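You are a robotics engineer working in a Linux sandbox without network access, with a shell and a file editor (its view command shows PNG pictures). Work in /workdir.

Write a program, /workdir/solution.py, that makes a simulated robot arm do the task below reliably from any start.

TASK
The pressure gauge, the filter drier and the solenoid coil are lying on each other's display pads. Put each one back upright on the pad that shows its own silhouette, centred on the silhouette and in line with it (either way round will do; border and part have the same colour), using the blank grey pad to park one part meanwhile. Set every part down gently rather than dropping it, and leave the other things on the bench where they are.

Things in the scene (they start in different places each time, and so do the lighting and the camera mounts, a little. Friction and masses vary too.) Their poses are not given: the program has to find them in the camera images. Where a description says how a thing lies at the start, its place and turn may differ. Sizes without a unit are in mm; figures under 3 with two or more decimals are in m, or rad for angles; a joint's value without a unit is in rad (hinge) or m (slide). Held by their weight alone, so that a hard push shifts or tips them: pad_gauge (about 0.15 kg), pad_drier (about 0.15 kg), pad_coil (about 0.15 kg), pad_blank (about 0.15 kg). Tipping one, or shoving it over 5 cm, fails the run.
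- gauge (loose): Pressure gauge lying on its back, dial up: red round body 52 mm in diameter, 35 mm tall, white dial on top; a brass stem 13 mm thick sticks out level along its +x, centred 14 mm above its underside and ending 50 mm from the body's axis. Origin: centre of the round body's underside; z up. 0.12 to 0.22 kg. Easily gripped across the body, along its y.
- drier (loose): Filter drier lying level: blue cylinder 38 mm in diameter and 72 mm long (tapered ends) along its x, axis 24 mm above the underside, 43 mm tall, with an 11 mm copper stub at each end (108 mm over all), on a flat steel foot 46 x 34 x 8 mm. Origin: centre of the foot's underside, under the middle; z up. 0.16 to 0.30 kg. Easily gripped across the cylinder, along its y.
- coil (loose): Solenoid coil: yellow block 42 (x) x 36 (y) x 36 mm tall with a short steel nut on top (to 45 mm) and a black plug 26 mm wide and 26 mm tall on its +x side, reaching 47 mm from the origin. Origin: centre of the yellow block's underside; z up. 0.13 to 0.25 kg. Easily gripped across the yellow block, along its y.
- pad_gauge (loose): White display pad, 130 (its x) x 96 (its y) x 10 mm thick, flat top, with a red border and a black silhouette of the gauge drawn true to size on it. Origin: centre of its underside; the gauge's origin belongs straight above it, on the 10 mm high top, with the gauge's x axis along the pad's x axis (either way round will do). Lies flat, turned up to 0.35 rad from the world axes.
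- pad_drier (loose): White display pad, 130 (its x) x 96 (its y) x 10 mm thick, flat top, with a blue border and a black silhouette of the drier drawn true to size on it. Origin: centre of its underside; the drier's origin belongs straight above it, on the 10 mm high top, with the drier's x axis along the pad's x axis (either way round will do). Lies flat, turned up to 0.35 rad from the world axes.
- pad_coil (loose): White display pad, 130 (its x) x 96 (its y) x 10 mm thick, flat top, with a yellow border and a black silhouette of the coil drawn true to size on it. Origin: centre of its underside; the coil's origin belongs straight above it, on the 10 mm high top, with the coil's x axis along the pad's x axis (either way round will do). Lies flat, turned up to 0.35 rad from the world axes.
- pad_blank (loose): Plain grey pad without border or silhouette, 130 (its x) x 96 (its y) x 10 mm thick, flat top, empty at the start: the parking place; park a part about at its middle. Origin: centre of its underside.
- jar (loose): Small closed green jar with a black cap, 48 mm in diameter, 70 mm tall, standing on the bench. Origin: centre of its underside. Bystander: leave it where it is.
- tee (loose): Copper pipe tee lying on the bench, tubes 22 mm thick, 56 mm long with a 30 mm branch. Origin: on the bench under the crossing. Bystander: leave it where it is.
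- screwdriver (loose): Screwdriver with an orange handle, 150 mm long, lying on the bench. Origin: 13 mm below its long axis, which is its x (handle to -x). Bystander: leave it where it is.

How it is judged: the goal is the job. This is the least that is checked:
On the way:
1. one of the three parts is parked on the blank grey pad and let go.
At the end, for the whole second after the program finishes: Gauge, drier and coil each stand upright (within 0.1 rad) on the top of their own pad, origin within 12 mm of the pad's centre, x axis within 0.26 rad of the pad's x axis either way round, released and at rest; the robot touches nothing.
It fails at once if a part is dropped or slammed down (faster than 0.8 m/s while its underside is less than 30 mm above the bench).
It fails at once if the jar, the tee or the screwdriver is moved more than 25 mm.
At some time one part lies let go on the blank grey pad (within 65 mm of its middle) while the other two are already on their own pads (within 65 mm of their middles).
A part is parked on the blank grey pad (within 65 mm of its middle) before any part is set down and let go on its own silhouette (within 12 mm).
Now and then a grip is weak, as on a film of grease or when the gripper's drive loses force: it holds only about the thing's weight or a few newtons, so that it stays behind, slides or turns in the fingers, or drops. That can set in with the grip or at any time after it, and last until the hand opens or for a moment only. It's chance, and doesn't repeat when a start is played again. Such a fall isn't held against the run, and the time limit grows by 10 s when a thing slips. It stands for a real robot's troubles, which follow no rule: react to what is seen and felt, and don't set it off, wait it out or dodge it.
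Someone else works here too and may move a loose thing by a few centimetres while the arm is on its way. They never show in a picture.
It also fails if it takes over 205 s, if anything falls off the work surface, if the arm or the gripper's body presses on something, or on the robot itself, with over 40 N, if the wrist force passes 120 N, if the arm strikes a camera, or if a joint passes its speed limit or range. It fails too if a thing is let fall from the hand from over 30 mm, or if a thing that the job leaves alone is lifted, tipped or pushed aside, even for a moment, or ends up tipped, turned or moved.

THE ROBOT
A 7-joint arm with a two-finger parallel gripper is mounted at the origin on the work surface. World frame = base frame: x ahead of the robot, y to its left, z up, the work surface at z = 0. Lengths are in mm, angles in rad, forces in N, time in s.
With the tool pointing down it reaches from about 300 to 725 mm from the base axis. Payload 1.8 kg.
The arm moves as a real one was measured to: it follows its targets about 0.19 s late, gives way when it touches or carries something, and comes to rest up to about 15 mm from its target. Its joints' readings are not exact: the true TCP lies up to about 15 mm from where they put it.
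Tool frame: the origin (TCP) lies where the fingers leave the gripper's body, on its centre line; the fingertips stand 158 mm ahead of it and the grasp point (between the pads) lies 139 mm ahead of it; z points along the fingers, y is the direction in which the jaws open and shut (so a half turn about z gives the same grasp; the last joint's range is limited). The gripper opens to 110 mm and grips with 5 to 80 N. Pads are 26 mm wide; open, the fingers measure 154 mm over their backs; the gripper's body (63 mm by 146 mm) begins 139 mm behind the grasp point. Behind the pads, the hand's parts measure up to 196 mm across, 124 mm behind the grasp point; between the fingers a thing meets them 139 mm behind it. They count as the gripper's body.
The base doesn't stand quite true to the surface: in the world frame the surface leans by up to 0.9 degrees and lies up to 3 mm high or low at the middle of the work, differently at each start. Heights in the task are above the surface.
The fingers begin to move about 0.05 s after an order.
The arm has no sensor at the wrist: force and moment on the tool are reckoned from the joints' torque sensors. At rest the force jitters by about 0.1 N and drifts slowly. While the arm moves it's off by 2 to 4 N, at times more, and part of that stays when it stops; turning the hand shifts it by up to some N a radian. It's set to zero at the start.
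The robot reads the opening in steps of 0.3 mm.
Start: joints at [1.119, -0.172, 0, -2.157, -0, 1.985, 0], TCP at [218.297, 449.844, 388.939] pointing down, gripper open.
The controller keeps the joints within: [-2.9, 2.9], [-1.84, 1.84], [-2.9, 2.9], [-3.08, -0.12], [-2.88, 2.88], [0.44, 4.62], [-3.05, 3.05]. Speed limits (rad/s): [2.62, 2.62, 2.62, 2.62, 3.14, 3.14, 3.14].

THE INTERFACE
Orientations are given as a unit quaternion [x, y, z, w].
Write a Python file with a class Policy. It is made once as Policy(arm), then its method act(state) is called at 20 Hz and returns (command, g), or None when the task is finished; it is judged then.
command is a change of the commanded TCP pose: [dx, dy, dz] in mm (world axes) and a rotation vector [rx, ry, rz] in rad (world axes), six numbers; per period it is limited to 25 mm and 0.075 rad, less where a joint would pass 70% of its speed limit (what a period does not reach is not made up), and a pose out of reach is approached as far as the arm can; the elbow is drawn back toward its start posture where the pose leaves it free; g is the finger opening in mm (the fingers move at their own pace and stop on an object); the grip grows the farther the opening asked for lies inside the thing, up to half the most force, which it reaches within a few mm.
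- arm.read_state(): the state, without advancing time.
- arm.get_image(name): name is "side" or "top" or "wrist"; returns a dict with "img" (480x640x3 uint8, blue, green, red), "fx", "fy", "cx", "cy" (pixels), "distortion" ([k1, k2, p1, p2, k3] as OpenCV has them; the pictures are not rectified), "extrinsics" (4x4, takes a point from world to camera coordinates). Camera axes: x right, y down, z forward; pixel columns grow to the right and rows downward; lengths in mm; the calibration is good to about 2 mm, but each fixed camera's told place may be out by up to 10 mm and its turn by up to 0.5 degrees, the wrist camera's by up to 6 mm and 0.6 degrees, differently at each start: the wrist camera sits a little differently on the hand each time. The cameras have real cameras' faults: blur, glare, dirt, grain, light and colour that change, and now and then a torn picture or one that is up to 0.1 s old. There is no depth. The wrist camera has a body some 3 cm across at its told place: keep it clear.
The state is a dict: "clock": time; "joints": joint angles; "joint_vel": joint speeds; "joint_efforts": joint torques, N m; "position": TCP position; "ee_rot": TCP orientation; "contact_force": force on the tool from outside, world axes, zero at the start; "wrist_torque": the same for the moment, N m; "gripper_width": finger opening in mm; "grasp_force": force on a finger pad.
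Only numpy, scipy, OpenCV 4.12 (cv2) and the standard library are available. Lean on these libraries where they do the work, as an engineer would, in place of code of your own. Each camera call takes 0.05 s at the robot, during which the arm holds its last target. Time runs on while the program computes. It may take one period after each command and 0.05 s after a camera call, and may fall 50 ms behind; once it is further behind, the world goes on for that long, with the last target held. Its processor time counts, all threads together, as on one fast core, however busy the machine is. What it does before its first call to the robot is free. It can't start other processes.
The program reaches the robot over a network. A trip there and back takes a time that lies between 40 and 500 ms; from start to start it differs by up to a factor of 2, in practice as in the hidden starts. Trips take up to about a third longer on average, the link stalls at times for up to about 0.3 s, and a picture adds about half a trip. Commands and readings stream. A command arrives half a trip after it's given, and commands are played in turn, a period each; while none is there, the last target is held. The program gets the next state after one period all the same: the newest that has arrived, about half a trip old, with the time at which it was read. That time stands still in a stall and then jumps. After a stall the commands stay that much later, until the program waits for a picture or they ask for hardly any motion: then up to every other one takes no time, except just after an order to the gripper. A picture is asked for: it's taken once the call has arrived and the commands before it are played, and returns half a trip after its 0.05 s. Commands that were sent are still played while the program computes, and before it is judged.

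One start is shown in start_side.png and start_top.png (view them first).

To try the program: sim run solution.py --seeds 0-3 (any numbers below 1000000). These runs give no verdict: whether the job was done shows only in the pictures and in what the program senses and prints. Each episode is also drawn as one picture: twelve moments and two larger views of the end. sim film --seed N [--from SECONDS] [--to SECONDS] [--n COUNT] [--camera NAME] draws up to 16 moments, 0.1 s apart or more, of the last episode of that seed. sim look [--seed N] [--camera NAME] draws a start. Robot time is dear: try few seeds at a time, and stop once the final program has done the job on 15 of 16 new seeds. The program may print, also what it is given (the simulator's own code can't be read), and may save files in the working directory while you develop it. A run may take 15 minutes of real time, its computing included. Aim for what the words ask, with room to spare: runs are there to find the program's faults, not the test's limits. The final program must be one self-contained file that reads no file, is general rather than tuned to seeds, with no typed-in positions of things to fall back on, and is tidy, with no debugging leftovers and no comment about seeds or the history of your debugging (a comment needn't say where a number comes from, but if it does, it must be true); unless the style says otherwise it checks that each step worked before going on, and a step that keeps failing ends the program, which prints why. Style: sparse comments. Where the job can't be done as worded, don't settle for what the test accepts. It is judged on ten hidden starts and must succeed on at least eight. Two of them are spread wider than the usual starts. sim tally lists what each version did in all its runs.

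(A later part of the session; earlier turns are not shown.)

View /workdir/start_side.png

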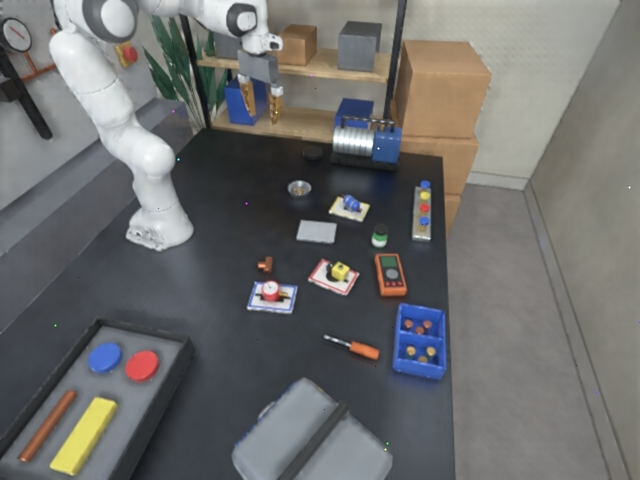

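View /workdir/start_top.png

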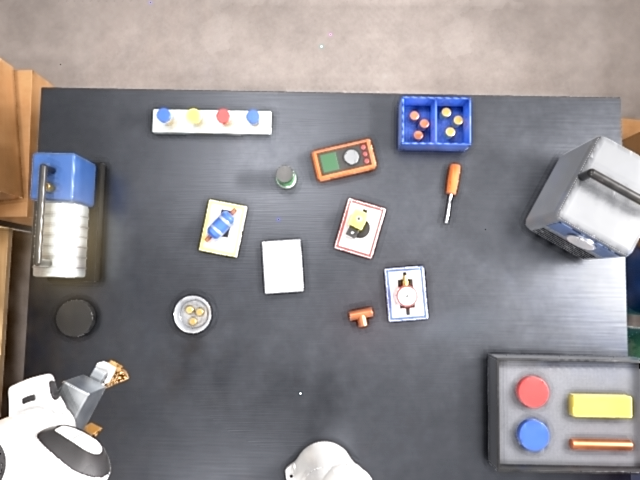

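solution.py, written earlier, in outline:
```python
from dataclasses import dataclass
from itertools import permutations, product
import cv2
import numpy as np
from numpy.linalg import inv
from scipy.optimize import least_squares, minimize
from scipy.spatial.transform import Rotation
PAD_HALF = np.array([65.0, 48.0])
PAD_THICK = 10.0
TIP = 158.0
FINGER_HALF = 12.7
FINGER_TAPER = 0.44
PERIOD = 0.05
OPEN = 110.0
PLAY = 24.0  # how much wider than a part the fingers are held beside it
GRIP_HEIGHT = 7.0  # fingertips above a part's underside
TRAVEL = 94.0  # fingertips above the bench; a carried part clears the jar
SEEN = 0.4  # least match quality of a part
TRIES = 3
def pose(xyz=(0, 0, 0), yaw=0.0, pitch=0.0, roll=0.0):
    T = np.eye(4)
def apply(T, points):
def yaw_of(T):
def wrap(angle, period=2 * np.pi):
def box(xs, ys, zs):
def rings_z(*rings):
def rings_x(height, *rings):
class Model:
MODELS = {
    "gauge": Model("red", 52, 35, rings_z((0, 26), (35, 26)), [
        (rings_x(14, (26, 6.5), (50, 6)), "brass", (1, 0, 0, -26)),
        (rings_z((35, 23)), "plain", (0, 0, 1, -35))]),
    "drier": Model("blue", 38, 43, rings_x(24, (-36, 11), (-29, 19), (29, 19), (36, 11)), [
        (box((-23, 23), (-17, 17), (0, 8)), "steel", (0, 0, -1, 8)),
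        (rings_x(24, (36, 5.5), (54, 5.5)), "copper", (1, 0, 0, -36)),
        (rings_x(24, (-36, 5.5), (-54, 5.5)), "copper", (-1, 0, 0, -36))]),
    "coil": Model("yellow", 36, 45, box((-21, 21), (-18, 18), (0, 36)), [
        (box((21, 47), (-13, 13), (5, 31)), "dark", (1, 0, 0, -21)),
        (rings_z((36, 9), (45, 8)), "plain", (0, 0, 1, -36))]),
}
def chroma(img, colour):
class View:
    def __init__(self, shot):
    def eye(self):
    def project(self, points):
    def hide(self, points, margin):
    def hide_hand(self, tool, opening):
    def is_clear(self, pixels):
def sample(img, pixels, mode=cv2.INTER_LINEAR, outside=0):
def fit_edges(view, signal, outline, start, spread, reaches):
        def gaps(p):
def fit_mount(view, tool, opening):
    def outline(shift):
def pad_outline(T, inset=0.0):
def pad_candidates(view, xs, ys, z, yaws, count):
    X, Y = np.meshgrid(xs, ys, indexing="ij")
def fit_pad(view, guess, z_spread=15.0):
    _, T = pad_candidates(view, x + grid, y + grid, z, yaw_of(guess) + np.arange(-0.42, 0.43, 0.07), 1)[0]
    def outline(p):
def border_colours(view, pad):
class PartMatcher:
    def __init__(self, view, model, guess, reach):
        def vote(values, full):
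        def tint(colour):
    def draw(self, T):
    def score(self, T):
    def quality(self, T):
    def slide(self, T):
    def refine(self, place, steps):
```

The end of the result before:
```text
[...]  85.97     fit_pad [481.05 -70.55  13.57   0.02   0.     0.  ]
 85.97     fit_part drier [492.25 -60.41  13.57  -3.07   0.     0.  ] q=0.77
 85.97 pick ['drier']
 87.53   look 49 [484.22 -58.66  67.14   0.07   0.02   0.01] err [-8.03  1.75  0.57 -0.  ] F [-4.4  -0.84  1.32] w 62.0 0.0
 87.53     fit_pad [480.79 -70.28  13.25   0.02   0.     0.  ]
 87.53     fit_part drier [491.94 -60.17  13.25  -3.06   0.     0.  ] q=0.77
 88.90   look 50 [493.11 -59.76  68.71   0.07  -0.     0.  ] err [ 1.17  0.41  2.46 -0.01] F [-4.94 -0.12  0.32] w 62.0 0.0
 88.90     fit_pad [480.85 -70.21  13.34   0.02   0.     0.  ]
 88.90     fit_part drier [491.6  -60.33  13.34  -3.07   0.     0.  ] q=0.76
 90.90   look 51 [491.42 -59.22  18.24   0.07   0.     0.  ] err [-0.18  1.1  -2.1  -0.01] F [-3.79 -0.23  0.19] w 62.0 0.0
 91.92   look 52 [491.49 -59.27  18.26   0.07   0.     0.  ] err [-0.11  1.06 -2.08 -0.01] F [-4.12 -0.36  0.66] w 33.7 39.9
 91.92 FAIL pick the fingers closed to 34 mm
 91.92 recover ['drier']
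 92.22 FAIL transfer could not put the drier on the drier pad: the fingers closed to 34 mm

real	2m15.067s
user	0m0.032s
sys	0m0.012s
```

```bash
cd /workdir; cat > show.py <<'E'
import sys,pickle
from solution import *
L=pickle.load(open(f'd/r_{sys.argv[1]}.pkl','rb')); tiles=[]
def load(d):
    img=cv2.imdecode(d['shot']['img'],1); v=View({**d['shot'],'img':img}); v.extrinsics=d['E']; v.hidden=np.unpackbits(d['hidden']).reshape(480,640); return v,img
for i in map(int,sys.argv[2:]):
    d=L['views'][i]; v,im=load(d)
    for n,a,r in d['fits']:
        if n=='fit_pad' and r is not None:
            for x in v.project(pad_outline(r)): cv2.circle(im,tuple(np.round(x).astype(int)),0,(255,0,255),-1)
        if n in('fit_part','fit_held') and r[1]>.2:
            m=MODELS[a[0]]
            for p in [m.body]+[a[0] for a in m.attachments]:
                cv2.polylines(im,[cv2.convexHull(np.round(v.project(apply(r[0],p))*16).astype('i4'))],True,(0,255,0),1,cv2.LINE_AA,4)
    cv2.putText(im,f"{i} t={d['t']:.1f}",(5,25),0,.8,(0,255,255),2); tiles.append(im)
while len(tiles)%3: tiles.append(tiles[0]*0)
cv2.imwrite('m.png',np.vstack([np.hstack(tiles[i:i+3]) for i in range(0,len(tiles),3)]))
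E
python3 show.py 6b1fe 9 10 11 17 18 19 22 23 27
python3 -c "
import pickle,numpy as np
np.set_printoptions(precision=1,suppress=True)
L=pickle.load(open('d/r_6b1fe.pkl','rb'))
for st,s,o in L['states'][::2]:
  if 31.9<st['clock']<34.5 or 39.4<st['clock']<43 or 22.3<st['clock']<24.5: print(round(st['clock'],2),st['position'],s[:3],st['contact_force'],o,round(st['gripper_width'],1),round(st['grasp_force'],1))"
```

View /workdir/m.png

```text
22.53 [658.7 241.9 192.1] [664.1 243.6  39.6] [-4.9  0.4 -2.1] 20 34.0 39.9
22.63 [658.8 241.8 192.1] [664.4 243.9  38.5] [-4.9  0.4 -2.1] 20 34.0 39.9
22.73 [658.8 241.7 192.1] [665.  244.3  36.4] [-4.8  0.4 -2.2] 20 34.0 39.9
22.82 [658.8 241.7 192.1] [665.6 244.8  33.9] [-4.7  0.5 -2.1] 20 34.0 39.9
22.92 [658.8 241.7 192.1] [666.4 245.4  31.1] [-4.8  0.6 -2. ] 20 34.0 39.9
23.03 [658.9 241.5 192. ] [667.  246.   28.6] [-4.9  0.9 -1.8] 20 34.0 39.9
23.12 [658.9 241.3 191.9] [667.6 246.4  26.5] [-4.7  1.  -1.5] 20 34.0 39.9
23.23 [659.2 241.2 191.2] [667.9 246.7  25.3] [-4.5  1.  -1.1] 20 34.0 39.9
23.33 [659.9 241.5 189.6] [667.9 246.7  25.2] [-4.7  0.6 -0.3] 20 34.0 39.9
23.43 [660.7 241.9 187.1] [667.9 246.7  25.2] [-4.   0.6 -0.5] 20 34.0 39.9
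23.53 [661.4 242.3 184.2] [667.9 246.7  25.2] [-4.   0.8 -0.5] 20 34.0 39.9
24.17 [662.6 242.7 180.3] [667.9 246.7  25.2] [-4.7  0.2  2.4] 60.0 34.0 39.9
24.27 [662.6 242.7 180.3] [667.9 246.7  25.2] [-4.8  0.   2.6] 60.0 34.0 39.9
24.38 [662.6 242.7 180.3] [667.9 246.7  25.2] [-4.7  0.1  2.6] 60.0 34.0 39.9
24.46 [662.6 242.7 180.3] [667.9 246.7  25.2] [-4.8  0.1  2.6] 60.0 34.0 39.9
32.06 [595.2  56.  177.4] [600.   60.9  21.4] [-5.8  0.1  1. ] 36 75.9 0.0
32.16 [595.2  56.  177.4] [600.   60.9  21.4] [-5.9  0.1  1. ] 36 75.9 0.0
32.25 [595.2  56.  177.4] [600.   60.9  21.4] [-5.9  0.2  1.1] 36 75.9 0.0
32.36 [595.2  56.  177.4] [600.   60.9  21.4] [-5.9  0.2  1.1] 36 71.3 0.0
32.46 [595.2  56.1 177.4] [600.   60.9  21.4] [-6.   0.2  1.7] 36 49.0 40.0
33.09 [595.3  55.8 177.4] [600.   60.9  26.4] [-6.2 -0.1  2.3] 36 49.2 19.0
33.19 [595.3  55.8 177.4] [600.   60.9  38.9] [-6.2 -0.   2.3] 36 49.2 19.0
33.29 [595.3  55.8 177.4] [600.   60.9  55.6] [-6.2 -0.1  2.4] 36 49.2 19.0
33.39 [595.3  55.8 177.4] [600.   60.9  73.1] [-6.2 -0.1  2.3] 36 49.2 19.0
33.49 [595.3  55.8 177.5] [600.   60.9  88.2] [-6.7 -0.   1.4] 36 49.2 19.0
33.59 [595.8  55.9 178.3] [600.   60.9  97.3] [-6.9  0.2 -1.9] 36 49.2 19.0
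33.68 [597.4  56.3 182.7] [599.5  60.   98.6] [-6.1 -0.1 -4. ] 36 49.2 19.0
33.79 [599.3  56.8 195.1] [595.7  53.5  98.6] [-5.4  0.8 -3.9] 36 49.2 19.0
33.89 [600.8  57.2 212.4] [588.6  41.2  98.7] [-5.3  1.  -3.8] 36 49.2 19.0
33.98 [601.4  57.3 229.2] [578.7  24.   98.8] [-3.9  0.2 -2.5] 36 49.2 19.0
34.09 [601.   57.3 244.5] [566.4   2.7  98.9] [-3.9  1.  -1.4] 36 49.2 19.0
34.19 [600.   56.6 251.2] [552.1 -21.9  99. ] [-4.6  1.9 -2. ] 36 49.2 19.0
34.29 [599.1  53.2 252.2] [536.5 -49.   99.1] [-3.7  2.7 -1.1] 36 49.2 19.0
34.39 [595.7  44.6 249.8] [519.9 -77.7  99.3] [-4.4  3.3 -0.6] 36 49.2 19.0
34.49 [588.8  29.5 246.9] [ 502.9 -107.2   99.4] [-3.7  2.4 -1.7] 36 49.2 19.0
39.78 [ 420.1 -277.   196.3] [ 428.4 -279.8   40.8] [-2.9  0.6 -1.6] 36 49.2 19.0
39.85 [ 420.1 -277.   196.3] [ 428.3 -279.8   39.2] [-2.8  0.6 -1.7] 36 49.2 19.0
39.98 [ 420.1 -277.   196.3] [ 428.3 -279.7   36.8] [-2.9  0.6 -1.7] 36 49.2 19.0
40.08 [ 420.1 -277.   196.3] [ 428.2 -279.7   34. ] [-2.9  0.4 -1.6] 36 49.2 19.0
40.17 [ 420.1 -277.   196.3] [ 428.1 -279.7   31.1] [-2.9  0.6 -1.6] 36 49.2 19.0
40.28 [ 420.1 -277.   196.1] [ 428.1 -279.6   28.3] [-3.   0.6 -1.6] 36 49.2 19.0
40.38 [ 420.  -276.9  195.6] [ 428.  -279.6   25.9] [-2.9  0.8 -0.9] 36 49.2 19.0
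40.49 [ 419.6 -277.   194.2] [ 428.  -279.6   24.3] [-2.4  0.6 -0.8] 36 49.2 19.0
40.58 [ 419.3 -277.   192.3] [ 427.9 -279.6   23.7] [-1.6  0.4 -0.5] 36 49.2 19.0
40.68 [ 419.  -277.   189.7] [ 427.9 -279.6   23.7] [-1.6  0.6  0.1] 36 49.2 19.0
40.78 [ 419.  -277.3  186.8] [ 427.9 -279.6   23.7] [-1.8  0.9 -0.6] 36 49.2 19.0
40.89 [ 419.  -277.6  183.7] [ 427.9 -279.6   23.7] [-1.3  1.  -0.6] 36 49.2 19.0
41.58 [ 420.  -278.5  180. ] [ 427.9 -279.6   21.5] [-2.1  0.9  0.2] 36 49.2 19.0
41.68 [ 420.  -278.5  180. ] [ 427.9 -279.6   20.7] [-2.   0.9  0.3] 36 49.2 19.0
41.78 [ 420.  -278.5  180. ] [ 427.9 -279.6   20.7] [-2.1  0.8  0.3] 36 49.2 19.0
41.88 [ 420.  -278.5  180. ] [ 427.9 -279.6   20.7] [-1.9  0.8  0.2] 36 49.2 19.0
42.5 [ 420.  -278.6  179.9] [ 427.9 -279.6   20.7] [-2.6  1.2  2.2] 76.0 49.2 19.0
42.61 [ 420.  -278.6  179.9] [ 427.9 -279.6   20.7] [-2.7  1.2  2.3] 76.0 49.2 19.0
42.71 [ 420.  -278.6  179.9] [ 427.9 -279.6   20.7] [-2.7  1.2  2.1] 76.0 49.2 19.0
42.81 [ 420.  -278.6  179.9] [ 427.9 -279.6   20.7] [-2.6  1.1  2.1] 76.0 49.2 19.0
42.91 [ 420.3 -278.7  179.8] [ 427.9 -279.6   25.9] [-2.1  0.9  1.1] 76.0 66.9 0.0
```

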